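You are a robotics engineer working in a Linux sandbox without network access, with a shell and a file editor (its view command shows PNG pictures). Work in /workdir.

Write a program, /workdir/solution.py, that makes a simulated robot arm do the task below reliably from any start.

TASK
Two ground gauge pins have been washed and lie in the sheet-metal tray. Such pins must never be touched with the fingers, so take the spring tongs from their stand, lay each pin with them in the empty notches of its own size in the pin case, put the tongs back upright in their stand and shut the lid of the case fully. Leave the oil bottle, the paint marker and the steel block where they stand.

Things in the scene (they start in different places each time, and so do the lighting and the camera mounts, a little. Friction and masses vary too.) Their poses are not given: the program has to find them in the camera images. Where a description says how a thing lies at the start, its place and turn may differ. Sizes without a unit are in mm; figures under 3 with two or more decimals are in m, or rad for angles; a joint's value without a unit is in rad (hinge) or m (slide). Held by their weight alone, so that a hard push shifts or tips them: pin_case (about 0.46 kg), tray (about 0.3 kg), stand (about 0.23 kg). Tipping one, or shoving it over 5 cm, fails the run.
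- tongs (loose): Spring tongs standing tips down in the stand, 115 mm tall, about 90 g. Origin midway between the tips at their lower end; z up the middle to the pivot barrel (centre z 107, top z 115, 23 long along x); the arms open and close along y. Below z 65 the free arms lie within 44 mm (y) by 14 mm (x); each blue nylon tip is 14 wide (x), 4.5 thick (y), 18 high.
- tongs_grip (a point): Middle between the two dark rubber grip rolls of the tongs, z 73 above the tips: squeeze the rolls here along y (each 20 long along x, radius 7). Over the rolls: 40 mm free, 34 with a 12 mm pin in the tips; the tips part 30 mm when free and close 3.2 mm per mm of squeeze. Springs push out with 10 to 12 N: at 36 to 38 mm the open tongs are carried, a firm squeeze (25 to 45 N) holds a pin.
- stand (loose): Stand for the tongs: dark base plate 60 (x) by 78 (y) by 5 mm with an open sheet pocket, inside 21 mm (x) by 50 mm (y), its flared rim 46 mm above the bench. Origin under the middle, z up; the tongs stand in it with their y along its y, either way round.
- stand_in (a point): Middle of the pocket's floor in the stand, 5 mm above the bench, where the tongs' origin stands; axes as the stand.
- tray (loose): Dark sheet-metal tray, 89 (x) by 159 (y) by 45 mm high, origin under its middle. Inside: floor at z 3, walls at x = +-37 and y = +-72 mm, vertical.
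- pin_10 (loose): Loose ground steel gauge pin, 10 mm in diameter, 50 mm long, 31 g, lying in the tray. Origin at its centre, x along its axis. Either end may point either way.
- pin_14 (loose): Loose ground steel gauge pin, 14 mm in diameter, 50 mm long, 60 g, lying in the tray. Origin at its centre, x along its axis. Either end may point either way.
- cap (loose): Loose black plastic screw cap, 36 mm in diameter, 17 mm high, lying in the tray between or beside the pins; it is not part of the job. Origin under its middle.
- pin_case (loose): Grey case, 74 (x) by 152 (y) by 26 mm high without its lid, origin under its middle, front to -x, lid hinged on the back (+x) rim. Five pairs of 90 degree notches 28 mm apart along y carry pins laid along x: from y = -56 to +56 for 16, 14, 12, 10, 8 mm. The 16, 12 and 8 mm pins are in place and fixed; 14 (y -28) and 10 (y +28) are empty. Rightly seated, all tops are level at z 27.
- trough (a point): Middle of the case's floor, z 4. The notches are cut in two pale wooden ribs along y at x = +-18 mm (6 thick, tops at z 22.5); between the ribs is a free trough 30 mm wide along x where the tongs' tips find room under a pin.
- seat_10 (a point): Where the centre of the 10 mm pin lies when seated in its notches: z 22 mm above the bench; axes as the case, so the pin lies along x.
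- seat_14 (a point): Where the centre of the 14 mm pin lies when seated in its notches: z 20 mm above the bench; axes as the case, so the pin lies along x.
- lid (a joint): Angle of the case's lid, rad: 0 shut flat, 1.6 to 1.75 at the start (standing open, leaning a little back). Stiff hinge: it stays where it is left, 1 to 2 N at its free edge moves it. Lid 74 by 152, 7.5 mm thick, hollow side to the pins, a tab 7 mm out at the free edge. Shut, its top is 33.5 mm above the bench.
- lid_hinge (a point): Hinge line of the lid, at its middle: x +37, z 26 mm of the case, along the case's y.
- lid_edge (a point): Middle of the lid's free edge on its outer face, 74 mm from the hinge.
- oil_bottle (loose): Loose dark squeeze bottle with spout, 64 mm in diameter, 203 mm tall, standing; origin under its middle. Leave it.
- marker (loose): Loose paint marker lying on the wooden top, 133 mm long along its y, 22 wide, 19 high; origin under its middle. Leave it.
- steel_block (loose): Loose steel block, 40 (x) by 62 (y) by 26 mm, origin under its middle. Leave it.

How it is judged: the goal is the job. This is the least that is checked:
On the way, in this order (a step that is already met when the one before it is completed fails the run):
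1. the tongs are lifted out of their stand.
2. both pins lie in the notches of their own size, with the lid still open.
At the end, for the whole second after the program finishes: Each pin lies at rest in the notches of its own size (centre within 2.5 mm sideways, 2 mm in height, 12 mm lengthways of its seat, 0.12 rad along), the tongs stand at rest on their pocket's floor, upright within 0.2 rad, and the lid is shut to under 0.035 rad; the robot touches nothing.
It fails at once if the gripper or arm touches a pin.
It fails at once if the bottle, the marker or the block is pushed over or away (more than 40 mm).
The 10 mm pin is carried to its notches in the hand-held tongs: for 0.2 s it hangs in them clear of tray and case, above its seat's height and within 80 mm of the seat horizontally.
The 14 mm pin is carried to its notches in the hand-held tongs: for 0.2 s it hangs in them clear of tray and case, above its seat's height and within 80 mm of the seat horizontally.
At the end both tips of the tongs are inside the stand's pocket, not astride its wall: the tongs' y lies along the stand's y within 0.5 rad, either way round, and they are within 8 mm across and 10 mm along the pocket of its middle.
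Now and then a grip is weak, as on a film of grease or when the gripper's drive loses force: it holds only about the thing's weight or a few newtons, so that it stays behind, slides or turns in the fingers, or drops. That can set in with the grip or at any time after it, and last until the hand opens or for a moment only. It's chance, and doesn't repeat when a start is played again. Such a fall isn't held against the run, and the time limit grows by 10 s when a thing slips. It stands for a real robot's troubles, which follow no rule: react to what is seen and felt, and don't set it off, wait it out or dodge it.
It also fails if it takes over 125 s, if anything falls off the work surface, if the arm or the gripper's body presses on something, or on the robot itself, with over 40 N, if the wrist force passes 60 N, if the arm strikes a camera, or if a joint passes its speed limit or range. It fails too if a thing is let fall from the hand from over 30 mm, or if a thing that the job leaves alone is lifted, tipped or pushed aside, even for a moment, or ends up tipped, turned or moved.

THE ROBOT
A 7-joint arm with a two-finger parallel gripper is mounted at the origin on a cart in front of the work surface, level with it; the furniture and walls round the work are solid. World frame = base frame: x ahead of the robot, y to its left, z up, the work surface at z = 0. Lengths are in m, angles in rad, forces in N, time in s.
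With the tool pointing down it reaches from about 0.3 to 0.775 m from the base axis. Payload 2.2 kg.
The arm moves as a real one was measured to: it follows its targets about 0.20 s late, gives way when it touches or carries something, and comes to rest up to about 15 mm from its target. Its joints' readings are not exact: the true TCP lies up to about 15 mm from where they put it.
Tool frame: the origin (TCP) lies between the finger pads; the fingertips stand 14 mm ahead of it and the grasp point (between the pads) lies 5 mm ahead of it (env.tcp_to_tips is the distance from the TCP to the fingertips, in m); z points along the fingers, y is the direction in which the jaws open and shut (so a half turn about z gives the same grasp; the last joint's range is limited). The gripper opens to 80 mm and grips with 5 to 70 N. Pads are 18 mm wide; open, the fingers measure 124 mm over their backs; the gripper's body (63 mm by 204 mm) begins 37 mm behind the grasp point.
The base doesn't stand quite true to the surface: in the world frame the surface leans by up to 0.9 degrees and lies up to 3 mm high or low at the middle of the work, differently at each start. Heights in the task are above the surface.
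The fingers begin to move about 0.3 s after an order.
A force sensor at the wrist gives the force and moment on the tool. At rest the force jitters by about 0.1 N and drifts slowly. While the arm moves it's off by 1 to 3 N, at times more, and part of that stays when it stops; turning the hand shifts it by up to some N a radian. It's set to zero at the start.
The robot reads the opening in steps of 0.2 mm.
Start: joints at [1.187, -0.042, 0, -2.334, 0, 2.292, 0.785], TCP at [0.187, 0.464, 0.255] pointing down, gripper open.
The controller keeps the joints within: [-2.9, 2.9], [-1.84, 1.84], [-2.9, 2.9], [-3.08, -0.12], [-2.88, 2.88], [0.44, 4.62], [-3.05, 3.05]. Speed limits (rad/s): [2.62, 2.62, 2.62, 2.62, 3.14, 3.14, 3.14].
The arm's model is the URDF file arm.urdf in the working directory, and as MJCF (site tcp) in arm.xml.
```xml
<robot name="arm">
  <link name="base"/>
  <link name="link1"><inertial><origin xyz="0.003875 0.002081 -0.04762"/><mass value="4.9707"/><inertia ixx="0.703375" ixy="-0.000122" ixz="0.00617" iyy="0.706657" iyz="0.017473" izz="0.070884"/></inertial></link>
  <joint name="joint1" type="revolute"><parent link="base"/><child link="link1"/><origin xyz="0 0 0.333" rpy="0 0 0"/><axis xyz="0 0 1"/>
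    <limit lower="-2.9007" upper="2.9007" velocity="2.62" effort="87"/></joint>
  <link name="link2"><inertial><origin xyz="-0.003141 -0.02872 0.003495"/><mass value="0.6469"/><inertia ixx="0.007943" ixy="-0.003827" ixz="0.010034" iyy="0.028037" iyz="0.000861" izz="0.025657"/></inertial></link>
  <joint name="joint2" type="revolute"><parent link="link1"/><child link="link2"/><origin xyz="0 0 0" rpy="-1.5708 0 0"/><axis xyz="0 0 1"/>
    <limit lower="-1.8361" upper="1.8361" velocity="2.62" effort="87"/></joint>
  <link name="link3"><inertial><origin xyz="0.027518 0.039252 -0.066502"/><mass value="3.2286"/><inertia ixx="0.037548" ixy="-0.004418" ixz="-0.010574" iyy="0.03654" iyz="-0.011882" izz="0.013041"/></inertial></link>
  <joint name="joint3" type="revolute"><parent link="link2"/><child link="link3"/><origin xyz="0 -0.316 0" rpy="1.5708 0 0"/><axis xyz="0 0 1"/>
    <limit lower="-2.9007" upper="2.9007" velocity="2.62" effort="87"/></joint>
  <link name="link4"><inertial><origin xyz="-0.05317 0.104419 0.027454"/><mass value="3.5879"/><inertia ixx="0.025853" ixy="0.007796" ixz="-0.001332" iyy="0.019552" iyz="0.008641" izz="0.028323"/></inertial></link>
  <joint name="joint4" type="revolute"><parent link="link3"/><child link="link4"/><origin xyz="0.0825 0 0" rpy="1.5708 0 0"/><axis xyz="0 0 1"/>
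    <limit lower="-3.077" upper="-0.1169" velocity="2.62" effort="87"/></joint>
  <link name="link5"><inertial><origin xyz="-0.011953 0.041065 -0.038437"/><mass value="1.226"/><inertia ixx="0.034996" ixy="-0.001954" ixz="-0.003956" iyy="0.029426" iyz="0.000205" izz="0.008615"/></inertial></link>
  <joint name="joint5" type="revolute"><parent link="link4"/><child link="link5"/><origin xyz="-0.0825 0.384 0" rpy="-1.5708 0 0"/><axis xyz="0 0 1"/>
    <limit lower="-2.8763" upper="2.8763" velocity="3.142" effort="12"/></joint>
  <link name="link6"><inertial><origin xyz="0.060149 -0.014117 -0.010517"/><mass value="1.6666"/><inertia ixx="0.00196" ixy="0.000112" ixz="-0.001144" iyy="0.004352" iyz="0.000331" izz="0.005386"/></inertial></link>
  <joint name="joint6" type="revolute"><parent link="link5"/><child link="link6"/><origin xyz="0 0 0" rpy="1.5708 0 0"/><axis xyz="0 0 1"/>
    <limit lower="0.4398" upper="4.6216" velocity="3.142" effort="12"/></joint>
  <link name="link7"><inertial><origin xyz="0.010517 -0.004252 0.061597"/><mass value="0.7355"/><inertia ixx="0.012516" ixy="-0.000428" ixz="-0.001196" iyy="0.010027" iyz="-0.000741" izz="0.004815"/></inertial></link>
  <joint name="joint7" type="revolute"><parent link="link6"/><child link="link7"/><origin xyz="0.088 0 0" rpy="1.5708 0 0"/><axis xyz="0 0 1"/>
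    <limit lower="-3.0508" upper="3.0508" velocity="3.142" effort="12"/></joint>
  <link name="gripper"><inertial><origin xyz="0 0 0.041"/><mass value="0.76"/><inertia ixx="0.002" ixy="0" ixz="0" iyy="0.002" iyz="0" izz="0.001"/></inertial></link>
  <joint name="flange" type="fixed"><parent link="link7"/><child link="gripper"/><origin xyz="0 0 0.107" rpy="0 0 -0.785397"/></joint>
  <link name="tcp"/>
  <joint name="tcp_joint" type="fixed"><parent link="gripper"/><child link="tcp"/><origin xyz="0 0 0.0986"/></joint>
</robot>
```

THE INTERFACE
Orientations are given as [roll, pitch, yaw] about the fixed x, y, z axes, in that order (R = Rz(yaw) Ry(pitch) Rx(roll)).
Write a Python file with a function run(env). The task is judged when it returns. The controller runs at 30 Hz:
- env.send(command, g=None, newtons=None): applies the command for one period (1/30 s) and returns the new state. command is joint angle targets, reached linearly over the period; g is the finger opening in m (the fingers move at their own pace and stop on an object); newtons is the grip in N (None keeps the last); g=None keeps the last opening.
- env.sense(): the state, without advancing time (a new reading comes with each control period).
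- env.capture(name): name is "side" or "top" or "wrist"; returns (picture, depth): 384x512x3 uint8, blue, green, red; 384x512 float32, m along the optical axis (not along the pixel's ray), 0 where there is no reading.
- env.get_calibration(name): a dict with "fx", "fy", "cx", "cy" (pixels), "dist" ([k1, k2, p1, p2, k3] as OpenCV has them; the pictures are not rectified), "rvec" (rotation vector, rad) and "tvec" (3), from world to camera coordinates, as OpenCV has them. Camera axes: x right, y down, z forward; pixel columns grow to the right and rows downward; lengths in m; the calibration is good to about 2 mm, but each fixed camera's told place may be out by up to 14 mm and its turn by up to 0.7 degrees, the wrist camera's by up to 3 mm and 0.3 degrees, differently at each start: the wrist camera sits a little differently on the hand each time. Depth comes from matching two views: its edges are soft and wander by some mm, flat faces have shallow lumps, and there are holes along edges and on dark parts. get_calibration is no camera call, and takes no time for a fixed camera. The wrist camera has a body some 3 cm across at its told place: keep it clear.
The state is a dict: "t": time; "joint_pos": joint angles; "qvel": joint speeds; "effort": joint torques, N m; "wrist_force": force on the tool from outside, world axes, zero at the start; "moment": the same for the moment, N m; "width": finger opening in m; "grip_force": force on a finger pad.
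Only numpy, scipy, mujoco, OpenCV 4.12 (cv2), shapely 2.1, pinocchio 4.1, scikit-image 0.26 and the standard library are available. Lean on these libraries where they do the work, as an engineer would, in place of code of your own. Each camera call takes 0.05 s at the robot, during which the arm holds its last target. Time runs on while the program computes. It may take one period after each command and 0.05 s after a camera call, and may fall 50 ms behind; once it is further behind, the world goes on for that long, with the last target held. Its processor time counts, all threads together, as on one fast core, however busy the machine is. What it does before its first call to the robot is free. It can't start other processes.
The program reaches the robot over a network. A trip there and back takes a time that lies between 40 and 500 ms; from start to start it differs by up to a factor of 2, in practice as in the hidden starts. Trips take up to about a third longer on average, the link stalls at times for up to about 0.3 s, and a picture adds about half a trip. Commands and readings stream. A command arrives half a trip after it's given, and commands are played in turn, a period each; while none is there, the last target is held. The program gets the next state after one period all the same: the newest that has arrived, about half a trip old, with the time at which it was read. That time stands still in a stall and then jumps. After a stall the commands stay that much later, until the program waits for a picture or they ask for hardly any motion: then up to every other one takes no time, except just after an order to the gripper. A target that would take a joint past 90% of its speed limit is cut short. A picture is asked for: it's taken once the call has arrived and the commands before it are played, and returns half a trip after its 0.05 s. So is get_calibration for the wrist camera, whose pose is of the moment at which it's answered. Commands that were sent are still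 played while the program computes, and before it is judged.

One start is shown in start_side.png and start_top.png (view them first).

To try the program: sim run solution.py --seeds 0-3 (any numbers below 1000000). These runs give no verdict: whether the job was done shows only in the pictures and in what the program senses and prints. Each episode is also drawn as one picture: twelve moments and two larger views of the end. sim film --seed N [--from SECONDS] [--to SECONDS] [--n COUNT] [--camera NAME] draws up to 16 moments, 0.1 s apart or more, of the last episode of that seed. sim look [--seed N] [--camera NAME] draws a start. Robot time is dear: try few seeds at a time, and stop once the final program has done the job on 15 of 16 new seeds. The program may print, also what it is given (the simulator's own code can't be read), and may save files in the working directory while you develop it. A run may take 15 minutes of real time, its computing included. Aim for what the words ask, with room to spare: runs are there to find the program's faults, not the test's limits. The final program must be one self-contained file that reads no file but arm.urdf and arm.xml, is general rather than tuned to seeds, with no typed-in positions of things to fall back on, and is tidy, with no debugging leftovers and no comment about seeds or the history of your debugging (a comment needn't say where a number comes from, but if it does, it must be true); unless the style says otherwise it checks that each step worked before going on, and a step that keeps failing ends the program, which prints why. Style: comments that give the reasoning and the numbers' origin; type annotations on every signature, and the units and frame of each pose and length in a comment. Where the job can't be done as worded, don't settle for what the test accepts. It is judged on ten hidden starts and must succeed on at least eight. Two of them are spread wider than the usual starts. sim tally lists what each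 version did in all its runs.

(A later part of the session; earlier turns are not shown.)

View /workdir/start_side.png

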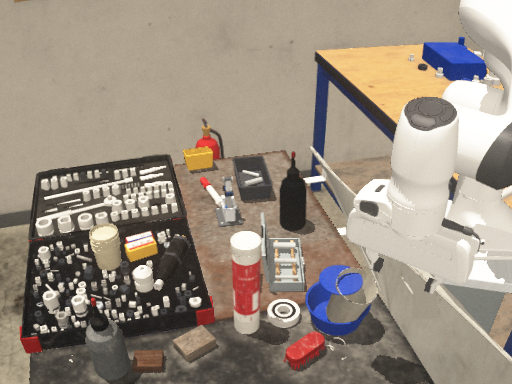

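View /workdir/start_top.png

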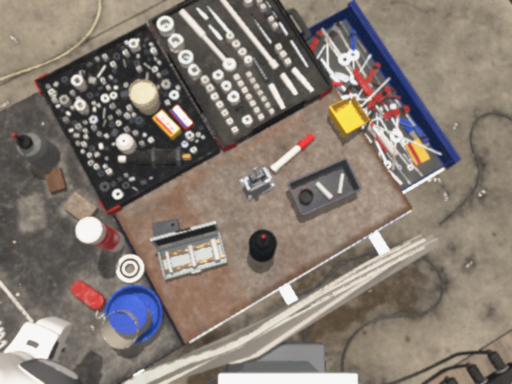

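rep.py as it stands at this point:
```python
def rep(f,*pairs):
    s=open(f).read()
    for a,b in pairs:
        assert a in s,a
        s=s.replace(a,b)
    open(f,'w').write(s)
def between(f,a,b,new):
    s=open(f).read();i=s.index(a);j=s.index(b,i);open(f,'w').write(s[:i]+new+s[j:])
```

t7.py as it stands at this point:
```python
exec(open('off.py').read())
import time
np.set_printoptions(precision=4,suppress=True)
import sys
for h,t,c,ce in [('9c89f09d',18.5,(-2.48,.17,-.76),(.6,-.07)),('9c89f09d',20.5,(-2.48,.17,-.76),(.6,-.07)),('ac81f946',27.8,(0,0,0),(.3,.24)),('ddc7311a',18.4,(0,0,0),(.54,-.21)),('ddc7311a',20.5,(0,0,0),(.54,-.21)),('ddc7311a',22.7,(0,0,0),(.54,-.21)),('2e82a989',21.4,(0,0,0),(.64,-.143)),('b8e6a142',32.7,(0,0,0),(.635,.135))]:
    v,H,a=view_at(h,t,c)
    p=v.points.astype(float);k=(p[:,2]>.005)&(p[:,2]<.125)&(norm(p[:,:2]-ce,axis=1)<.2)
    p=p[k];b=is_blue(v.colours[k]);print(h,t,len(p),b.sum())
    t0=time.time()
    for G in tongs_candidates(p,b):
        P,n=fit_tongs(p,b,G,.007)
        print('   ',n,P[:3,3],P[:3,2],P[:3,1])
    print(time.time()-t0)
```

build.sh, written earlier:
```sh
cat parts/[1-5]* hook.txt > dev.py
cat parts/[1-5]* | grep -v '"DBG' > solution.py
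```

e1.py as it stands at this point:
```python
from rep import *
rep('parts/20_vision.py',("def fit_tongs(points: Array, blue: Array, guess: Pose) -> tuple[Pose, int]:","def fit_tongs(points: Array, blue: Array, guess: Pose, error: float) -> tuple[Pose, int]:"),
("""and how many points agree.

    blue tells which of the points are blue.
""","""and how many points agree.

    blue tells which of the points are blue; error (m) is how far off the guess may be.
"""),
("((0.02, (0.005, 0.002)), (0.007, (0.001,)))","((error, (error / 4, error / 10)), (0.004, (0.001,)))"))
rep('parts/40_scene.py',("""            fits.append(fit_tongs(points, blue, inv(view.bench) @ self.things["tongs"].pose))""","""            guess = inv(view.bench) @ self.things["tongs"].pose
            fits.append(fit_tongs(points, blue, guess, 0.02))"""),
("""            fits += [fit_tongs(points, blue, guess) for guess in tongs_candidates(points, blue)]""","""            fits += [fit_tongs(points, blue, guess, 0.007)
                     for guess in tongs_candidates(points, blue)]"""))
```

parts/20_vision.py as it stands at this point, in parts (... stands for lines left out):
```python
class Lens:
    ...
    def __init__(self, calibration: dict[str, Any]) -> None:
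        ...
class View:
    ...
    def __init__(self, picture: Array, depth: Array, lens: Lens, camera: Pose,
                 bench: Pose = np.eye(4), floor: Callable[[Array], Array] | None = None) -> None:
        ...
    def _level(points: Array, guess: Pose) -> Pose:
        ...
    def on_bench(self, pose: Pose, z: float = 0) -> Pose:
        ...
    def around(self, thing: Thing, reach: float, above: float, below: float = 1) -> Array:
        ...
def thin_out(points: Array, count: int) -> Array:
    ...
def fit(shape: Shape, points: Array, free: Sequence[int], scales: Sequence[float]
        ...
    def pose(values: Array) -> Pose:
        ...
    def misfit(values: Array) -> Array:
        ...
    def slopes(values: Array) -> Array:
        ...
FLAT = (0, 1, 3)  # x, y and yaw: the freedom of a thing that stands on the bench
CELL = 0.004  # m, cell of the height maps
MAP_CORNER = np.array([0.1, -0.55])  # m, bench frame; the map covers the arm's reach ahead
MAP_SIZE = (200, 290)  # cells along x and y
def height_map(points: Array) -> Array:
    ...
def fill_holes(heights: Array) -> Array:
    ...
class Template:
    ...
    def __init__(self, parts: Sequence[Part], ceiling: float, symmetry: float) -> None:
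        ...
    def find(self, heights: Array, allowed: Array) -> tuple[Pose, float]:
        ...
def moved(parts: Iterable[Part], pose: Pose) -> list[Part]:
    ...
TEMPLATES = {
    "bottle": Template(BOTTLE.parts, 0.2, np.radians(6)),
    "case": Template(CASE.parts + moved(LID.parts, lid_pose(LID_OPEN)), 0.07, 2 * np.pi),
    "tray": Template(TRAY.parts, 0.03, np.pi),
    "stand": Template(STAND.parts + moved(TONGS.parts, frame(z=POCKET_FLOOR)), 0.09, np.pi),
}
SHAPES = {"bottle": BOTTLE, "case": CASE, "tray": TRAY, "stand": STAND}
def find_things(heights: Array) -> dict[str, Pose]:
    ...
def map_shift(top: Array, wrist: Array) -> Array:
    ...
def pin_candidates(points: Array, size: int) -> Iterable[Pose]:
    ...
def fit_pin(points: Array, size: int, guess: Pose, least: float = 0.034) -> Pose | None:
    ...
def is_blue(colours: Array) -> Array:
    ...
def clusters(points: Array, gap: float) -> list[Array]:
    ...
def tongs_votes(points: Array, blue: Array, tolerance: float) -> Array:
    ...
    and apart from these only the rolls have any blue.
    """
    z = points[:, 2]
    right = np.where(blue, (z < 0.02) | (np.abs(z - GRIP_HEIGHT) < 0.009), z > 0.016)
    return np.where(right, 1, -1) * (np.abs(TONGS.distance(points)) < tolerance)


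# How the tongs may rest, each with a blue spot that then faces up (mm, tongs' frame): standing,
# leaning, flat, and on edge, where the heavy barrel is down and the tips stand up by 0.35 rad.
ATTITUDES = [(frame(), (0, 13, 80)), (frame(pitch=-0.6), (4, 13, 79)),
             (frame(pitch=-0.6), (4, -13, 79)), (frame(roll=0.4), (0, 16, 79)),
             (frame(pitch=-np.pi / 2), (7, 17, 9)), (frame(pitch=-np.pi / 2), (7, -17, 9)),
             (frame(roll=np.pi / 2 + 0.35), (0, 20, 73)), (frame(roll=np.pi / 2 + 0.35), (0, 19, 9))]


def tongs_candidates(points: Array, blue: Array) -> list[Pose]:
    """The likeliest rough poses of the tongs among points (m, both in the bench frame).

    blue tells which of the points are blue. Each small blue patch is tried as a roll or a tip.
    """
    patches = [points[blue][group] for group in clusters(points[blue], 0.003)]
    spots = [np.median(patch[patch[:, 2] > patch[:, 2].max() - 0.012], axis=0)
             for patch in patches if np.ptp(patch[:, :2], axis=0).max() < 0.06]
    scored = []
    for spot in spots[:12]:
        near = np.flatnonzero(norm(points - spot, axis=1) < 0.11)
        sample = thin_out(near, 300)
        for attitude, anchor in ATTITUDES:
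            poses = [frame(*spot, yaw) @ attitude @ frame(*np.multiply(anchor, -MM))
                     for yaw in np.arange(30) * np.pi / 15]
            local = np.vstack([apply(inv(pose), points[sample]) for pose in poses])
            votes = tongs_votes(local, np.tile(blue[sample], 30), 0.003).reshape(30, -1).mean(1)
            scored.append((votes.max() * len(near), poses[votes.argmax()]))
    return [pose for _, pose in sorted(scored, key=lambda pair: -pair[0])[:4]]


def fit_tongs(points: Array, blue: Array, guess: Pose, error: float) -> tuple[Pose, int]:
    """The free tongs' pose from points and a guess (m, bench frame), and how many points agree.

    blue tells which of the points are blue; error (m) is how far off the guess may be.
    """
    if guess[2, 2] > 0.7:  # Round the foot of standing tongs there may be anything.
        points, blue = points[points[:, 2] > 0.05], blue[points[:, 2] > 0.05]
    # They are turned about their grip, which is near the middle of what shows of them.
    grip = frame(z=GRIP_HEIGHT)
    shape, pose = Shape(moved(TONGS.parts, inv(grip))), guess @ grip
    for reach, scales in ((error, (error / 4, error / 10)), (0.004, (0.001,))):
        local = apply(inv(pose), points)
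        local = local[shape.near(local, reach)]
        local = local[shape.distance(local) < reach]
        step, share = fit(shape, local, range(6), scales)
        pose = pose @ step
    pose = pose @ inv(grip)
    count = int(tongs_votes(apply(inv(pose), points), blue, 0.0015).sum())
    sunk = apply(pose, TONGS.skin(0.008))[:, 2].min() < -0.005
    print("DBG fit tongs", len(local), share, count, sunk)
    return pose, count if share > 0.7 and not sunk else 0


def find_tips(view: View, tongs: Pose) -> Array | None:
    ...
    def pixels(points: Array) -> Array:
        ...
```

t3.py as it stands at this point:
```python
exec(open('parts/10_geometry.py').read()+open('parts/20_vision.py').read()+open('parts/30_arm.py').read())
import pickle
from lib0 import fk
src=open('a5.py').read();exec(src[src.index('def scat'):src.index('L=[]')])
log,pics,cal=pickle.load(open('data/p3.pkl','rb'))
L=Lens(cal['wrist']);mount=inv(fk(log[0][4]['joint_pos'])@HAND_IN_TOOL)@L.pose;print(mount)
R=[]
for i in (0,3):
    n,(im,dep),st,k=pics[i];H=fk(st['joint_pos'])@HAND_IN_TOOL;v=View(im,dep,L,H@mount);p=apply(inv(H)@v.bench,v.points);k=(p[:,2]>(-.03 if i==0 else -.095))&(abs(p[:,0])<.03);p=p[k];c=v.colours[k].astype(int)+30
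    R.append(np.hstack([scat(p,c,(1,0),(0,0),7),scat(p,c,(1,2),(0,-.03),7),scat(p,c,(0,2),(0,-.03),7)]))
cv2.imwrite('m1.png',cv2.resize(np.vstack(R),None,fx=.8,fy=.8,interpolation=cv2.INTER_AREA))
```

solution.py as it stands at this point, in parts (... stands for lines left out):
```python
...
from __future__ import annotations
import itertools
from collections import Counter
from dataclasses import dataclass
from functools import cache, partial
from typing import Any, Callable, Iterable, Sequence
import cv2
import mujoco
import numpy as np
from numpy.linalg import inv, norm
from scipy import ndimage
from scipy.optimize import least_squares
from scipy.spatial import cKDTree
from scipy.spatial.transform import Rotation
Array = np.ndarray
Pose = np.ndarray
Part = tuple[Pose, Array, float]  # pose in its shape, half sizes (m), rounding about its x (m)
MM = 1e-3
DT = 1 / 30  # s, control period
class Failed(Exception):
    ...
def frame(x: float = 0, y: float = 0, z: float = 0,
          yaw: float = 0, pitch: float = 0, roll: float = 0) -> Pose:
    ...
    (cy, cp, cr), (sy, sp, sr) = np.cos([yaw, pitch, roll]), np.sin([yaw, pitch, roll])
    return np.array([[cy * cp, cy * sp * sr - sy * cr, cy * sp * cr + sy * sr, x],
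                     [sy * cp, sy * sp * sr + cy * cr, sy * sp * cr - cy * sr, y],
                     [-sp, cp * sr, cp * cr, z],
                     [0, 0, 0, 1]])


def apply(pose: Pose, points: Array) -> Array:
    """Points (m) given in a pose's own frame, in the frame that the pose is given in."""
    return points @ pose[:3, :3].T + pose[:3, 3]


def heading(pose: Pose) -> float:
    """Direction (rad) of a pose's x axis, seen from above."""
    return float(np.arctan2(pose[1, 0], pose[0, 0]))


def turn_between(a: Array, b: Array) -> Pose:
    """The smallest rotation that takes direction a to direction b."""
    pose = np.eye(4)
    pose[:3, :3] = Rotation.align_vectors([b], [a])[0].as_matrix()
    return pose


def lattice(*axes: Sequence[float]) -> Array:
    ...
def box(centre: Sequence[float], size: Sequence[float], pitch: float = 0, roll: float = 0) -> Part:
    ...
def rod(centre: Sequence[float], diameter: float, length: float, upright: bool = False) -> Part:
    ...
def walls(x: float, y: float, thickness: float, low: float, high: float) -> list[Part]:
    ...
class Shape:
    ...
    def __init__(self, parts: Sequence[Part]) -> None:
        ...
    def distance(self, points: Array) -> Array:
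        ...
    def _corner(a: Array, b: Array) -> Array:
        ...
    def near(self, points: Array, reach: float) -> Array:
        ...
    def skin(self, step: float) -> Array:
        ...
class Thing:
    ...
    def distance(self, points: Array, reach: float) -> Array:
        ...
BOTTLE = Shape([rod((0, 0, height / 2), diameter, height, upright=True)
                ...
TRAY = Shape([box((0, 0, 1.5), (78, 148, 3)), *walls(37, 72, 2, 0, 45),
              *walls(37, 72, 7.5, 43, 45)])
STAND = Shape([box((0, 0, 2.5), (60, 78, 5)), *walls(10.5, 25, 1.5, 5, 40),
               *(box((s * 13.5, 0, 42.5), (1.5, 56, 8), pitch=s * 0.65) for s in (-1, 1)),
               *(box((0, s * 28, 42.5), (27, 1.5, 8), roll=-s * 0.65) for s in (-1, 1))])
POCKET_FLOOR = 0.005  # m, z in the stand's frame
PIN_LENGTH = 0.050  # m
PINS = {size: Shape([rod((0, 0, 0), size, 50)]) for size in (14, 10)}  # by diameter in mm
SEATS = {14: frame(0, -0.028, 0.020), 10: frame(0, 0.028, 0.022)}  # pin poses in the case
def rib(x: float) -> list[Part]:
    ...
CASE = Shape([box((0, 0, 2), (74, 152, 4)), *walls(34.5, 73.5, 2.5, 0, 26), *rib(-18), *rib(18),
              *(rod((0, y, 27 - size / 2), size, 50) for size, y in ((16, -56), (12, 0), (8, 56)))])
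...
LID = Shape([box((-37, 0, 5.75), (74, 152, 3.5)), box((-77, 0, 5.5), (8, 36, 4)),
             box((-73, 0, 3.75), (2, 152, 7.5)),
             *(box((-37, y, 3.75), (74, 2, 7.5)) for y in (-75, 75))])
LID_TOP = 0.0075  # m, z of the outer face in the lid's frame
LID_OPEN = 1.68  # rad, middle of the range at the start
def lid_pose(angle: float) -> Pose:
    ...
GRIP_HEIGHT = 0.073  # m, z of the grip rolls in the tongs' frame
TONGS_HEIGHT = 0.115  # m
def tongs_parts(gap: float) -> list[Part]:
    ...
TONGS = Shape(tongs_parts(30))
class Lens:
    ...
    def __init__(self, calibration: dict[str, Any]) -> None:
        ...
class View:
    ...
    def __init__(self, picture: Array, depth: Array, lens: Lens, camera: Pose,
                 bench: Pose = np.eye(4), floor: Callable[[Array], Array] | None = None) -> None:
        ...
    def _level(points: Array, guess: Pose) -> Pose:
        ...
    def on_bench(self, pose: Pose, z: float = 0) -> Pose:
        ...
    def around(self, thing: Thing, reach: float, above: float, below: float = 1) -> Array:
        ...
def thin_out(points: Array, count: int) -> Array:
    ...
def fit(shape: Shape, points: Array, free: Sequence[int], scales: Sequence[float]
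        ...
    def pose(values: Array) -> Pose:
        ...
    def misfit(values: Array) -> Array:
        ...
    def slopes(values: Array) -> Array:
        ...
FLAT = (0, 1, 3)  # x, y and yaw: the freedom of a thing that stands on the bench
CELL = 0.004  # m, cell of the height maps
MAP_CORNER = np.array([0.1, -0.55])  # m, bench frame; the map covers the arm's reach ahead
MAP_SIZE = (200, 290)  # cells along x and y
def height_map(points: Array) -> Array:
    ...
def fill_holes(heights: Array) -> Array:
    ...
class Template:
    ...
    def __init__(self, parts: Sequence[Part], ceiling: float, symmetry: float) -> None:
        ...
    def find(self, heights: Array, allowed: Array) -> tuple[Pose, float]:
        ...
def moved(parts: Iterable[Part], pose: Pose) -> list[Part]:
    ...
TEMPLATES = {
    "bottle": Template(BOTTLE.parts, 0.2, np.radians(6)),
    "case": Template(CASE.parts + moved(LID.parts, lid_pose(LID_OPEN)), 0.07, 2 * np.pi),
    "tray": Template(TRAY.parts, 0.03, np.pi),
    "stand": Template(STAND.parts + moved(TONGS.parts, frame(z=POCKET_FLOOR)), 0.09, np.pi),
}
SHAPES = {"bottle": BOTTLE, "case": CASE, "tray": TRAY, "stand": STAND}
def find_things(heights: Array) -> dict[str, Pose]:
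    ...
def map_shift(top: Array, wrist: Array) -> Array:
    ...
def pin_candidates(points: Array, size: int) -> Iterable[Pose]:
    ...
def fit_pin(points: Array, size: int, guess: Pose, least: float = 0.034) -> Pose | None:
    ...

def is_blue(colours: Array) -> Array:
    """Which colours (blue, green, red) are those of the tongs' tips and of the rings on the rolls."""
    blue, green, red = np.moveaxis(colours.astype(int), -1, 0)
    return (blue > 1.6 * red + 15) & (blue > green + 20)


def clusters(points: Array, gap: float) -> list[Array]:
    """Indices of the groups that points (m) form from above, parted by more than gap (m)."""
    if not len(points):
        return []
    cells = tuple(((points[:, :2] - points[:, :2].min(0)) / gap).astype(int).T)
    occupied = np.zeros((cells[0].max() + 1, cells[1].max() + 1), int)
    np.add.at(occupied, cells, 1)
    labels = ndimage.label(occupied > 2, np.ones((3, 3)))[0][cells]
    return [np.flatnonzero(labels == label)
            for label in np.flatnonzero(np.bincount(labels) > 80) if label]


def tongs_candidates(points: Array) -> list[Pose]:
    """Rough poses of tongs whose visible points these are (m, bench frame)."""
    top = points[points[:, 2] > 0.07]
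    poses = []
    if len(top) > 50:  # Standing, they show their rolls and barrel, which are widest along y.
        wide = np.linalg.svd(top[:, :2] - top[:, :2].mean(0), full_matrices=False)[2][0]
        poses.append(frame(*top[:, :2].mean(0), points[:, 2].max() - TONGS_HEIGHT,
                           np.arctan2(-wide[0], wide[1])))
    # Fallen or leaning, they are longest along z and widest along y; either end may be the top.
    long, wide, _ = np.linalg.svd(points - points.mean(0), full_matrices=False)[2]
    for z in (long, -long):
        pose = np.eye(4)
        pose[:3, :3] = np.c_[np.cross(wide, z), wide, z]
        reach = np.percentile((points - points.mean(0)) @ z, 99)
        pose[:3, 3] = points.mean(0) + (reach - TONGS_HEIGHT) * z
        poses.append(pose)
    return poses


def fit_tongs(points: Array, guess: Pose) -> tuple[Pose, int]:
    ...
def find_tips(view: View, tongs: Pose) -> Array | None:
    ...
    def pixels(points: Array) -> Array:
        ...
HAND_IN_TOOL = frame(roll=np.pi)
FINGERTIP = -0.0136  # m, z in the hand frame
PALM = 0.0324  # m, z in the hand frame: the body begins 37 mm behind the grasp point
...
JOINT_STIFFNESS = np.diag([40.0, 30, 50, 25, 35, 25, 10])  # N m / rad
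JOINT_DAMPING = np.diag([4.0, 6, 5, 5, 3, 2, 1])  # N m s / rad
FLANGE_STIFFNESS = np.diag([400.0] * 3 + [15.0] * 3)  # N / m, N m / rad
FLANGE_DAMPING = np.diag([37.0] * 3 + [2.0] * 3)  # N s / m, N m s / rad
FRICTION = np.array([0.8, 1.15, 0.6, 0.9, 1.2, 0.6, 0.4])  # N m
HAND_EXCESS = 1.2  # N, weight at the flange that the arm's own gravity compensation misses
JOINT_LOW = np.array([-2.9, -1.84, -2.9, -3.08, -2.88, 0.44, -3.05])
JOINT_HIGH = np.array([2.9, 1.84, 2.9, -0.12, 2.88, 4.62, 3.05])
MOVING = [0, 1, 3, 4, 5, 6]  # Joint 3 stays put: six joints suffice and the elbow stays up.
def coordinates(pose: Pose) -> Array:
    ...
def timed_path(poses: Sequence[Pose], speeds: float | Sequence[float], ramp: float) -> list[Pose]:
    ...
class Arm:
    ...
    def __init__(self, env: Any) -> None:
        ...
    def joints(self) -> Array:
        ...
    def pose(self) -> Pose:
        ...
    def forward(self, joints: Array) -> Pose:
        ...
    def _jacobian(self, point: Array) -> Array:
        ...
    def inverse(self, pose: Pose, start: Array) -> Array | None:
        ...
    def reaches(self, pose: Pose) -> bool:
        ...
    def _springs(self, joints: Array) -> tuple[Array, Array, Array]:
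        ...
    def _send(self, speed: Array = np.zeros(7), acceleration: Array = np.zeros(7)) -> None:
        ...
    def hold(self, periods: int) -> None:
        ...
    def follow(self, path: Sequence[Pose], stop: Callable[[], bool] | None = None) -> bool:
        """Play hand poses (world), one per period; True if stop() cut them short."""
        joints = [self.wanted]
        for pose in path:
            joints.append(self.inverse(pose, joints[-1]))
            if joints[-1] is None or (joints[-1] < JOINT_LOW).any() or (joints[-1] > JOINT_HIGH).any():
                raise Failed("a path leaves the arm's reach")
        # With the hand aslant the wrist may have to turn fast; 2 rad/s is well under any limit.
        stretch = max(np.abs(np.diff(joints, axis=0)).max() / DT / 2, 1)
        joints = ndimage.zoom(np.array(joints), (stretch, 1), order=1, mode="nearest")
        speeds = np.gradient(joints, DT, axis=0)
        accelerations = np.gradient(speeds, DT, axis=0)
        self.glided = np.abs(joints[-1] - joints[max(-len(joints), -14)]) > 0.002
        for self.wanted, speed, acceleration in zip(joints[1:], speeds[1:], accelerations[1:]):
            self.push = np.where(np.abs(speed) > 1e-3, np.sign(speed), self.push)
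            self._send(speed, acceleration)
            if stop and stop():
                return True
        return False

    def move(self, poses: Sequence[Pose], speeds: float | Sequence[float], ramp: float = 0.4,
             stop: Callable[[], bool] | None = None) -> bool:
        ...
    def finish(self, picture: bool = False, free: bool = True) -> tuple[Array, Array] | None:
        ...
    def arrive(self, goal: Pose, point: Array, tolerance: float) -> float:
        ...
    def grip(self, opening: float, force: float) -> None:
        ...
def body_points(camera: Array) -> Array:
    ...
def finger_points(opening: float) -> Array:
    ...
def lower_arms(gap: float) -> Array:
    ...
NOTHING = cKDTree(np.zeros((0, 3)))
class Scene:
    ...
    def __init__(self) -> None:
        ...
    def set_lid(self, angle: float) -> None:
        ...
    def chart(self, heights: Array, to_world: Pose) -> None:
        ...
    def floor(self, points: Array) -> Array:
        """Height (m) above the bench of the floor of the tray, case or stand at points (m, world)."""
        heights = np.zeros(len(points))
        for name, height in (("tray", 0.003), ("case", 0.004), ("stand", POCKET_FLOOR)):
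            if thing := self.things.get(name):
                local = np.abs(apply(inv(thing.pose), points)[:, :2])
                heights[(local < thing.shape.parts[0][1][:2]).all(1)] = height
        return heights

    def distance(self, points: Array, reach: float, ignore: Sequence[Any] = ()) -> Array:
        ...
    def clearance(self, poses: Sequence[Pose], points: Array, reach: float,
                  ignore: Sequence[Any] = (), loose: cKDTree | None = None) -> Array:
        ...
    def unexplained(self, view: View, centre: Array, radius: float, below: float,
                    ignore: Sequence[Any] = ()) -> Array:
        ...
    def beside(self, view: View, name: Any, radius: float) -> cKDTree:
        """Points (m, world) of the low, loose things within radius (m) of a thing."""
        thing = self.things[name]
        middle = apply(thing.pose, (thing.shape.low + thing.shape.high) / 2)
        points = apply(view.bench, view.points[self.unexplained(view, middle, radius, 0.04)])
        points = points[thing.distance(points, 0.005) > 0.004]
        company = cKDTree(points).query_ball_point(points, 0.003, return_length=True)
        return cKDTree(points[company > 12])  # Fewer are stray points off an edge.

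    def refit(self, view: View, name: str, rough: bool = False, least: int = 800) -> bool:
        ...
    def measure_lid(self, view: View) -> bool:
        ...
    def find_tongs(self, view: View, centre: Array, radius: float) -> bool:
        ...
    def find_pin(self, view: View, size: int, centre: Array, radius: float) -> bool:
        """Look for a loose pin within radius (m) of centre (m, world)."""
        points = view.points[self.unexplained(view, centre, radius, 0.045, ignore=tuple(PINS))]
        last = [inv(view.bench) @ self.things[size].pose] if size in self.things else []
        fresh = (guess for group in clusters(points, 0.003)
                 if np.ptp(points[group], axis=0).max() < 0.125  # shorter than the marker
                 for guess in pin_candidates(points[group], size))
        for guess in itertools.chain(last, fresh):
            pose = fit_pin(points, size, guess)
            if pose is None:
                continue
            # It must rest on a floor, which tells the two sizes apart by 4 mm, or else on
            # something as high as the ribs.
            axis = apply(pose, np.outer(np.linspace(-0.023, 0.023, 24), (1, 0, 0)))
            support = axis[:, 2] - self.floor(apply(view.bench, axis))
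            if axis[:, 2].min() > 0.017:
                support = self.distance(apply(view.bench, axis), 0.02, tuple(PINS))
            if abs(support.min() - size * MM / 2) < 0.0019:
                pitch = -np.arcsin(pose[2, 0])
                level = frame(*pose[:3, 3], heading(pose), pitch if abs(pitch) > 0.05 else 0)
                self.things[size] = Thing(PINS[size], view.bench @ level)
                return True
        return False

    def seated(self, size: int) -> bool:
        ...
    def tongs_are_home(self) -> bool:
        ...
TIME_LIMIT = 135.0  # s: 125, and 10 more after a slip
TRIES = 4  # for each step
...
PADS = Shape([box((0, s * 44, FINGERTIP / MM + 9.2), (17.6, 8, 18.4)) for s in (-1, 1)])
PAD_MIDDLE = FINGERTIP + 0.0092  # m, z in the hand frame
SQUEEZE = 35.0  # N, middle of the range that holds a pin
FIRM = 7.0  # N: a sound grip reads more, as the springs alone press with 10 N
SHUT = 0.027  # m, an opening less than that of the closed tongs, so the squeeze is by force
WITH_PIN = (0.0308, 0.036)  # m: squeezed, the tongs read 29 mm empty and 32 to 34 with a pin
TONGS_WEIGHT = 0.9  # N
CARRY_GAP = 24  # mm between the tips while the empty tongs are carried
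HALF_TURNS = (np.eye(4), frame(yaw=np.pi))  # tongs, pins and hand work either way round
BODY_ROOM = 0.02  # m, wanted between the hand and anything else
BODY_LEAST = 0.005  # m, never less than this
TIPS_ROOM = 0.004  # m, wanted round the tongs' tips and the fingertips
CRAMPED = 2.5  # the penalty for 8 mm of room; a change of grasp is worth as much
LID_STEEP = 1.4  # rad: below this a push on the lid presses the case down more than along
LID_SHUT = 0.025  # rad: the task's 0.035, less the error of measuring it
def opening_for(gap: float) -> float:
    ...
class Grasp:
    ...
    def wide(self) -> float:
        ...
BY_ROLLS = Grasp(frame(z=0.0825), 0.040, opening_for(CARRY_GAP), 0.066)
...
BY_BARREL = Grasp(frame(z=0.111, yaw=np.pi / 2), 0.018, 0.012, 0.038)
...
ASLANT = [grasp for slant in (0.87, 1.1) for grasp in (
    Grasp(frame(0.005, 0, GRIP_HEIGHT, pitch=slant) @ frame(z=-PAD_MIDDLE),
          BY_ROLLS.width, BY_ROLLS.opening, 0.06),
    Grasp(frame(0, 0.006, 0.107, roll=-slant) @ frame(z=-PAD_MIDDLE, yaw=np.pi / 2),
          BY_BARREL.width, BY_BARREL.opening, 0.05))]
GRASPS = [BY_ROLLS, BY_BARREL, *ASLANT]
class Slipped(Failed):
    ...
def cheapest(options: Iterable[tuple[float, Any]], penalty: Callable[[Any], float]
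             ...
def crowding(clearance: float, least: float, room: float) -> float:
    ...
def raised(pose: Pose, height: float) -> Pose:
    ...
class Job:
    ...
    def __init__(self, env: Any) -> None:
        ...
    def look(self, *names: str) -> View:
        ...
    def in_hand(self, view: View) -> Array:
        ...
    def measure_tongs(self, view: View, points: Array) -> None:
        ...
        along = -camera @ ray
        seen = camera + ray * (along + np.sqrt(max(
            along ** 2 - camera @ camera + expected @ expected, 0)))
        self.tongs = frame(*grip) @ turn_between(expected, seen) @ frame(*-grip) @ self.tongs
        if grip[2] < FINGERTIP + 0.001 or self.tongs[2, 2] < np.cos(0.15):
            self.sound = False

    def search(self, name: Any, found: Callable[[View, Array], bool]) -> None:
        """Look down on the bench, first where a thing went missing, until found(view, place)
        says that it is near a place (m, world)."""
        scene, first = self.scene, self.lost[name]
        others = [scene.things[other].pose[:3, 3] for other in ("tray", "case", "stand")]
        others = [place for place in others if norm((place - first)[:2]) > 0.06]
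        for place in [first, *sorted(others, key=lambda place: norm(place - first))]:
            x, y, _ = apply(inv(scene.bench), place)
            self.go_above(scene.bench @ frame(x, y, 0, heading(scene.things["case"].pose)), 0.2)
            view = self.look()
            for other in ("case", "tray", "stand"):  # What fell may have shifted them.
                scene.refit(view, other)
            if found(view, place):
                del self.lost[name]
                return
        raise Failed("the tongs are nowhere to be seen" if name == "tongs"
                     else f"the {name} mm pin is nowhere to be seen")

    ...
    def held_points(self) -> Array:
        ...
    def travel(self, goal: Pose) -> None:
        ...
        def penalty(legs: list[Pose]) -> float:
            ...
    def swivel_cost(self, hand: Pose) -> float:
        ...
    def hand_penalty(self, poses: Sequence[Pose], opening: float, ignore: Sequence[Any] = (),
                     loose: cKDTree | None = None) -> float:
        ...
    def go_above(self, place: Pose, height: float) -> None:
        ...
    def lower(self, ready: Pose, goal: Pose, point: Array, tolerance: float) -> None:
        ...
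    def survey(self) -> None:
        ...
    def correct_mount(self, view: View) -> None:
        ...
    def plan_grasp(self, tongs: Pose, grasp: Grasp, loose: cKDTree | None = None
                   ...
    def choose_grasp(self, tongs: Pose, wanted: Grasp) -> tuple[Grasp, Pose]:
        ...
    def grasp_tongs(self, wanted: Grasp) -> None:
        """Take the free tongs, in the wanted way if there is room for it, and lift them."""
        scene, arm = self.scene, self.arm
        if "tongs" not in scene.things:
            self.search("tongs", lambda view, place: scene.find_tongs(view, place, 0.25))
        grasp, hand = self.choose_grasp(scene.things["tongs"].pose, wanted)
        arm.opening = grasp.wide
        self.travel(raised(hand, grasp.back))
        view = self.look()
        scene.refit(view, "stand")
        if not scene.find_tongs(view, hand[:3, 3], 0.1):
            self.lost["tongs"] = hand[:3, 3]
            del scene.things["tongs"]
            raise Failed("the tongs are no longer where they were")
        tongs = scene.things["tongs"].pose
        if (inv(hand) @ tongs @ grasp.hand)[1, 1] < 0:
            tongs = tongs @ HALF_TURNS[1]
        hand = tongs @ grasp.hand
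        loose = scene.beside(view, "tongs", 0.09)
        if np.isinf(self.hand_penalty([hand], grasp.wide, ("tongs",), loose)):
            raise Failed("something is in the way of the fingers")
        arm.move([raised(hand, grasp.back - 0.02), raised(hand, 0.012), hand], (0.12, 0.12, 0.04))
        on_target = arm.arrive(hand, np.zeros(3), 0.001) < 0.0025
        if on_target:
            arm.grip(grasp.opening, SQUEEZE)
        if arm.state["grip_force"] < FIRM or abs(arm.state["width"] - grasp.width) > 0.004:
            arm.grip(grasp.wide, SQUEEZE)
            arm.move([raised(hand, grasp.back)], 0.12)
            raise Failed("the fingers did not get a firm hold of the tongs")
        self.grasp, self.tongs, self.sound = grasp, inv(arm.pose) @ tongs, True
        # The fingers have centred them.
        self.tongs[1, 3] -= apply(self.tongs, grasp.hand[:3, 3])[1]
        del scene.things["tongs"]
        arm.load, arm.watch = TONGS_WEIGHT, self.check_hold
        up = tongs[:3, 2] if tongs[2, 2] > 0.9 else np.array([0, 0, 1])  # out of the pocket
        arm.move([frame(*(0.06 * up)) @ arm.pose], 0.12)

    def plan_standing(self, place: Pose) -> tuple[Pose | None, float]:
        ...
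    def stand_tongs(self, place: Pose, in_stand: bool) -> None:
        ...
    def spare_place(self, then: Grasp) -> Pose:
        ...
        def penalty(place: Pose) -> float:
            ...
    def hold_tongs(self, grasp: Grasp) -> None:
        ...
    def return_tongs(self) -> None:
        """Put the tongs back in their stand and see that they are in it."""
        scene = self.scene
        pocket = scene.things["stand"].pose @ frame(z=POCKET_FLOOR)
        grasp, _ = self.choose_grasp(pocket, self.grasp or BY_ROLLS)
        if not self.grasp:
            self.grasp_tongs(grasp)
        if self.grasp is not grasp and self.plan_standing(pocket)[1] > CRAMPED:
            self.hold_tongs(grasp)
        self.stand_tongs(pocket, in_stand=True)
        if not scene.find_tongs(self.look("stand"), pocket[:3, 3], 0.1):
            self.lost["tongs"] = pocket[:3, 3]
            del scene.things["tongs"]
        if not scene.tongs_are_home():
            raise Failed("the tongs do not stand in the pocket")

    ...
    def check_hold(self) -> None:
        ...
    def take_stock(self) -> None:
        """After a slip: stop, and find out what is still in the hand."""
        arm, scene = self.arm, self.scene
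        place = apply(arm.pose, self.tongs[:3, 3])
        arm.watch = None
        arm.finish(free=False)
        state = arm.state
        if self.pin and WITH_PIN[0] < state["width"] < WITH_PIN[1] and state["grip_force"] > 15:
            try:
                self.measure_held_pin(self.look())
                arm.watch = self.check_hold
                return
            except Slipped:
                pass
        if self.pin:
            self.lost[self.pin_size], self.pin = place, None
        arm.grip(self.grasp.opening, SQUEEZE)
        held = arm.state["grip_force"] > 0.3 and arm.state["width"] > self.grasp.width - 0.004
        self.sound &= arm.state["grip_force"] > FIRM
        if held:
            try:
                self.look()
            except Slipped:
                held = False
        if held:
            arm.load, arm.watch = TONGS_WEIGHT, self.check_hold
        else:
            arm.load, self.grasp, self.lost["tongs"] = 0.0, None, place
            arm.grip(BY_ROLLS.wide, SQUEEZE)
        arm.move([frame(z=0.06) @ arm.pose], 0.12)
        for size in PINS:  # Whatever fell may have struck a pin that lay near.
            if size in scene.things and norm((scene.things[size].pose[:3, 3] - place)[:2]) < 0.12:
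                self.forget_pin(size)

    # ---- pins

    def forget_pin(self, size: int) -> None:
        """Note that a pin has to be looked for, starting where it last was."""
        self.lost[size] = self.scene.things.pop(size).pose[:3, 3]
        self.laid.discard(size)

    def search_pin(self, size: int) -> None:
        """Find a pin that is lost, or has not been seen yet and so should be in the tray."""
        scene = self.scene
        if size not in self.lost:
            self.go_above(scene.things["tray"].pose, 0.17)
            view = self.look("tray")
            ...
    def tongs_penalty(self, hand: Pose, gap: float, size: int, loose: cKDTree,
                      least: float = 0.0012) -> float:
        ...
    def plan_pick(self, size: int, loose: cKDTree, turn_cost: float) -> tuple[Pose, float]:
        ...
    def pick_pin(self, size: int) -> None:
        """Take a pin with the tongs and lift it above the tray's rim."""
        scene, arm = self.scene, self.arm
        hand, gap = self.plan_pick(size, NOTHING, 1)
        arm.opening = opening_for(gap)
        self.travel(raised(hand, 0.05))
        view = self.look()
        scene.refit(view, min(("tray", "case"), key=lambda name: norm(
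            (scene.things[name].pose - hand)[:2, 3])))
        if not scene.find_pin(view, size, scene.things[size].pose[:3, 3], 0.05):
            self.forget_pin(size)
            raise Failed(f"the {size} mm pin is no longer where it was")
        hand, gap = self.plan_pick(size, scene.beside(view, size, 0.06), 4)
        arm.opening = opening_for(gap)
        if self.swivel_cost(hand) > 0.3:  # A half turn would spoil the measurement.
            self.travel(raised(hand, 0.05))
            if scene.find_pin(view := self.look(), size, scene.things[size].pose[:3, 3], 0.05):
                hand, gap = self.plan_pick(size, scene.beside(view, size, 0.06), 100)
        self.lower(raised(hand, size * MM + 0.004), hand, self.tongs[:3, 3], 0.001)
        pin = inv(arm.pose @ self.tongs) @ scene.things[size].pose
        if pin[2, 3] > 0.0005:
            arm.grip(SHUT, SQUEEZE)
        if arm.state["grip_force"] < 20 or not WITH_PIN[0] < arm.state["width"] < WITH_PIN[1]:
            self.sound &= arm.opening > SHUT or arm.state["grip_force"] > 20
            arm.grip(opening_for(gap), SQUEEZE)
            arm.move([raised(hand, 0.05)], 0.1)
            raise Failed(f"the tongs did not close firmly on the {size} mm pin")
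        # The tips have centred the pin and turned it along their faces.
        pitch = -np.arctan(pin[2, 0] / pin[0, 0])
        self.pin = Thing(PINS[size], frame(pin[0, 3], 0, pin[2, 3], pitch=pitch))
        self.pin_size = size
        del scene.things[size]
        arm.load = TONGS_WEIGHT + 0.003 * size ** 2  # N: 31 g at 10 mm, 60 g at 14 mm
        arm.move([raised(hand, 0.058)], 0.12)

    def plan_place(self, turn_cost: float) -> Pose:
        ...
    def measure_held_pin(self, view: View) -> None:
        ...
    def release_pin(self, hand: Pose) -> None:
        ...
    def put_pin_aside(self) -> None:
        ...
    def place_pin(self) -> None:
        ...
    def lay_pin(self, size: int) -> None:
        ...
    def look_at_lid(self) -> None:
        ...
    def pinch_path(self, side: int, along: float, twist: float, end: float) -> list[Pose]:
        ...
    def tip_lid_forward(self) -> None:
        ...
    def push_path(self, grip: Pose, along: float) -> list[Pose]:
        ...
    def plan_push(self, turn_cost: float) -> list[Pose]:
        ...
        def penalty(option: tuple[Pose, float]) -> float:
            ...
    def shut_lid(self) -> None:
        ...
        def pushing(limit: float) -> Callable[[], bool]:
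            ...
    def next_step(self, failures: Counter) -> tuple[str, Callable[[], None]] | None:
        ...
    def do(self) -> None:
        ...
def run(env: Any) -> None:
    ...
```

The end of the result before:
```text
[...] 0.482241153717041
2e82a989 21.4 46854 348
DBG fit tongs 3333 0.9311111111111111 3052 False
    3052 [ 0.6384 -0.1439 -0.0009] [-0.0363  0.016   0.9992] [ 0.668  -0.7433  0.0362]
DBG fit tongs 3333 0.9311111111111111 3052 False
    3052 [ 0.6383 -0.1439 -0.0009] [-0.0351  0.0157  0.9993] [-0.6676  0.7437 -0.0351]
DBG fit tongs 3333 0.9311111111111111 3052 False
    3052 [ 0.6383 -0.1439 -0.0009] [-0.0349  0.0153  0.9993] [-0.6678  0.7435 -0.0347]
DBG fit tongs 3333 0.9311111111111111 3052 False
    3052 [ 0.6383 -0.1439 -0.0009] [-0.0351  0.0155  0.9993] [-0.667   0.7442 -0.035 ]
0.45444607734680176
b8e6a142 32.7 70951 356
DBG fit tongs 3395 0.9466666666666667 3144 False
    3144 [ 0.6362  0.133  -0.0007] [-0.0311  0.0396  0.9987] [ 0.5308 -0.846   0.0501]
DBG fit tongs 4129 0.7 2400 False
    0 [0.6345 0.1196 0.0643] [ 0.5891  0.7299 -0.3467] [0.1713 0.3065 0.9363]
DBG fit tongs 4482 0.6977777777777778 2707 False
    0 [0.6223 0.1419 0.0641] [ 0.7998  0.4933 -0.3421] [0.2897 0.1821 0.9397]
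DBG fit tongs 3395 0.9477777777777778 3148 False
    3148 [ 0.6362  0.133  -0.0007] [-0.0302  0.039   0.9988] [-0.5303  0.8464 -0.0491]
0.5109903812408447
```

```bash
cd /workdir && cat > e1.py <<'E'
from rep import *
import re
between('parts/20_vision.py','# How the tongs may rest','def tongs_candidates','''# How the tongs may rest, each with a blue spot that then faces up (mm, tongs' frame): standing,
# leaning, flat, and on edge, where the heavy barrel is down and the tips stand up by 0.4 rad.
ATTITUDES = [(frame(), (0, 13, 80)), (frame(roll=0.4), (0, 16, 79)),
             *((frame(pitch=-0.6), (4, y, 79)) for y in (-13, 13)),
             *((frame(pitch=-np.pi / 2), (7, y, 9)) for y in (-17, 17)),
             *((frame(roll=np.pi / 2 + 0.4), (0, 20, z)) for z in (9, 73))]


''')
rep('parts/20_vision.py',("share > 0.7 and not sunk","share > 0.8 and not sunk"),
("clusters(points[blue], 0.003)","clusters(points[blue], 0.003, 30)"),
('''def clusters(points: Array, gap: float) -> list[Array]:
    """Indices of the groups that points (m) form from above, parted by more than gap (m)."""''',
'''def clusters(points: Array, gap: float, least: int) -> list[Array]:
    """Indices of the groups of over least points (m) that are, from above, gap (m) apart."""'''),
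("np.bincount(labels) > 80","np.bincount(labels) > least"),
("    for spot in spots[:12]:\n","    for spot in spots:\n"),
('''are those of the tongs' tips and of the rings on the rolls."""''','''are those of the tongs' tips and the rolls' rings."""'''))
rep('parts/40_scene.py',("clusters(points, 0.003)","clusters(points, 0.003, 80)"),
('''"""Height (m) above the bench of the floor of the tray, case or stand at points (m, world)."""''','''"""Height (m) above the bench of the tray's, case's or stand's floor at points (world)."""'''))
f='parts/50_job.py'
rep(f,('''        grasp, hand = self.choose_grasp(scene.things["tongs"].pose, wanted)
''','''        try:
            grasp, hand = self.choose_grasp(scene.things["tongs"].pose, wanted)
        except Failed:
            self.forget("tongs")  # They may have been seen badly, so the next try looks again.
            raise
'''),
('''            self.lost["tongs"] = hand[:3, 3]
            del scene.things["tongs"]
''','''            self.forget("tongs")
'''),
('''            self.lost["tongs"] = pocket[:3, 3]
            del scene.things["tongs"]
''','''            self.forget("tongs")
'''),
('''    def forget_pin(self, size: int) -> None:
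        """Note that a pin has to be looked for, starting where it last was."""
        self.lost[size] = self.scene.things.pop(size).pose[:3, 3]
        self.laid.discard(size)

''',''),
("self.forget_pin(","self.forget("),
('''    def search(self, name''','''    def forget(self, name: Any) -> None:
        """Note that the tongs or a pin have to be looked for, starting where they last were."""
        self.lost[name] = self.scene.things.pop(name).middle
        self.laid.discard(name)

    def search(self, name'''),
('''        if pin[2, 3] > 0.0005:
            arm.grip(SHUT, SQUEEZE)
''','''        deep = pin[2, 3] > 0.0005  # Tips that end above the pin's middle would squirt it out.
        if deep:
            arm.grip(SHUT, SQUEEZE)
'''),
('''        if arm.state["grip_force"] < 20 or not WITH_PIN[0] < arm.state["width"] < WITH_PIN[1]:
            self.sound &= arm.opening > SHUT or arm.state["grip_force"] > 20
''','''        firm = arm.state["grip_force"] > 20
        if not firm or not WITH_PIN[0] < arm.state["width"] < WITH_PIN[1]:
            if deep and not firm:  # The fingers are weak; a new grasp may cure that.
                self.sound = False
'''))
s=open(f).read();s=re.sub(r', pen = ',', _ = ',s);s=re.sub(r'(print\("DBG.*)\bpen\b([,)])',r'\1_\2',s);open(f,'w').write(s)
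rep('parts/10_geometry.py',('''    pose: Pose

    def distance''','''    pose: Pose

    @property
    def middle(self) -> Array:
        """The middle (m, world) of the thing's bounds."""
        return apply(self.pose, (self.shape.low + self.shape.high) / 2)

    def distance'''))
rep('parts/40_scene.py',('''        middle = apply(thing.pose, (thing.shape.low + thing.shape.high) / 2)
        points = apply(view.bench, view.points[self.unexplained(view, middle, radius, 0.04)])''','''        points = apply(view.bench, view.points[self.unexplained(view, thing.middle, radius, 0.04)])'''))
rep('parts/30_arm.py',('''            if joints[-1] is None or (joints[-1] < JOINT_LOW).any() or (joints[-1] > JOINT_HIGH).any():''','''            if joints[-1] is None or ((joints[-1] < JOINT_LOW) | (joints[-1] > JOINT_HIGH)).any():'''))
E
python e1.py && sh build.sh && python -m py_compile solution.py dev.py; awk 'length>100{print FILENAME":"FNR": "length}' solution.py; grep -n "DBG\|\bpen\b" solution.py; python -m pyflakes solution.py 2>&1 | head; cat > lint.py <<'E'
import ast,collections
src=open('solution.py').read();t=ast.parse(src)
loads=collections.Counter([n.id for n in ast.walk(t) if isinstance(n,ast.Name) and isinstance(n.ctx,ast.Load)]+[n.attr for n in ast.walk(t) if isinstance(n,ast.Attribute) and isinstance(n.ctx,ast.Load)])
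for n in ast.walk(t):
    if isinstance(n,ast.FunctionDef):
        if n.returns is None or any(a.annotation is None and a.arg!='self' for a in n.args.args):print('annot',n.name)
        if not ast.get_docstring(n):print('nodoc',n.name,n.lineno)
        if not loads[n.name] and n.name[:2]!='__':print('unused fn',n.name)
        L={m.id for m in ast.walk(n) if isinstance(m,ast.Name) and isinstance(m.ctx,ast.Load)}
        for m in ast.walk(n):
            if isinstance(m,ast.Name) and isinstance(m.ctx,ast.Store) and m.id not in L and m.id!='_':print('unused var',n.name,m.id)
        for a in n.args.args:
            if a.arg not in L:print('unused arg',n.name,a.arg)
    if isinstance(n,(ast.Import,ast.ImportFrom)):
        for a in n.names:
            if not loads[a.asname or a.name]:print('imp',a.name)
    if isinstance(n,ast.Attribute) and isinstance(n.ctx,ast.Store) and not loads[n.attr]:print('attr',n.attr)
for n in t.body:
    if isinstance(n,ast.Assign):
        for m in n.targets:
            if isinstance(m,ast.Name) and not loads[m.id]:print('const',m.id)
E
python lint.py; sed -i 's/<.2)/<.2)/' t7.py; python t7.py | grep -A2 "^[0-9a-f]\{8\} " | cut -c1-120
```

```text
solution.py:1356: 101
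solution.py:1671:16: local variable 'arm' is assigned to but never used
imp annotations
unused fn run
nodoc __init__ 98
nodoc __init__ 228
nodoc pose 312
nodoc misfit 317
nodoc slopes 320
nodoc pixels 578
nodoc __init__ 653
nodoc __init__ 847
nodoc __init__ 1124
unused var place_pin arm
nodoc penalty 1241
nodoc penalty 1446
nodoc penalty 1789
nodoc pushing 1812
9c89f09d 18.5 26295 779
DBG fit tongs 3539 0.9422222222222222 3045 False
    3045 [ 0.6044 -0.0574  0.0477] [ 0.8788 -0.2576 -0.4017] [ 0.3761 -0.1442  0.9153]
--
9c89f09d 20.5 18333 773
DBG fit tongs 1571 0.9855555555555555 1290 False
    1290 [ 0.6051 -0.0581  0.0476] [ 0.8869 -0.2465 -0.3907] [ 0.3797 -0.0927  0.9205]
--
ac81f946 27.8 28959 162
DBG fit tongs 2180 0.9888888888888889 2149 False
    2149 [0.2531 0.2589 0.0486] [ 0.8552 -0.3119 -0.4139] [ 0.3827 -0.1586  0.9102]
--
ddc7311a 18.4 20460 154
DBG fit tongs 1838 0.94 1703 False
    1703 [ 0.5272 -0.2116  0.0021] [-0.0257  0.0372  0.999 ] [ 0.1664 -0.9852  0.0409]
--
ddc7311a 20.5 14230 576
DBG fit tongs 1606 0.8811111111111111 1244 False
    1244 [ 0.522  -0.205   0.0001] [0.0316 0.043  0.9986] [-0.1151  0.9926 -0.0391]
--
ddc7311a 22.7 26137 299
DBG fit tongs 3258 0.9233333333333333 2966 False
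    2966 [ 0.5281 -0.2089  0.0023] [-0.024   0.0362  0.9991] [-0.1354  0.99   -0.0392]
--
2e82a989 21.4 46854 348
DBG fit tongs 3333 0.9311111111111111 3052 False
    3052 [ 0.6384 -0.1439 -0.0009] [-0.0363  0.016   0.9992] [ 0.668  -0.7433  0.0362]
--
b8e6a142 32.7 70951 356
DBG fit tongs 3395 0.9466666666666667 3144 False
    3144 [ 0.6362  0.133  -0.0007] [-0.0311  0.0396  0.9987] [ 0.5308 -0.846   0.0501]
```

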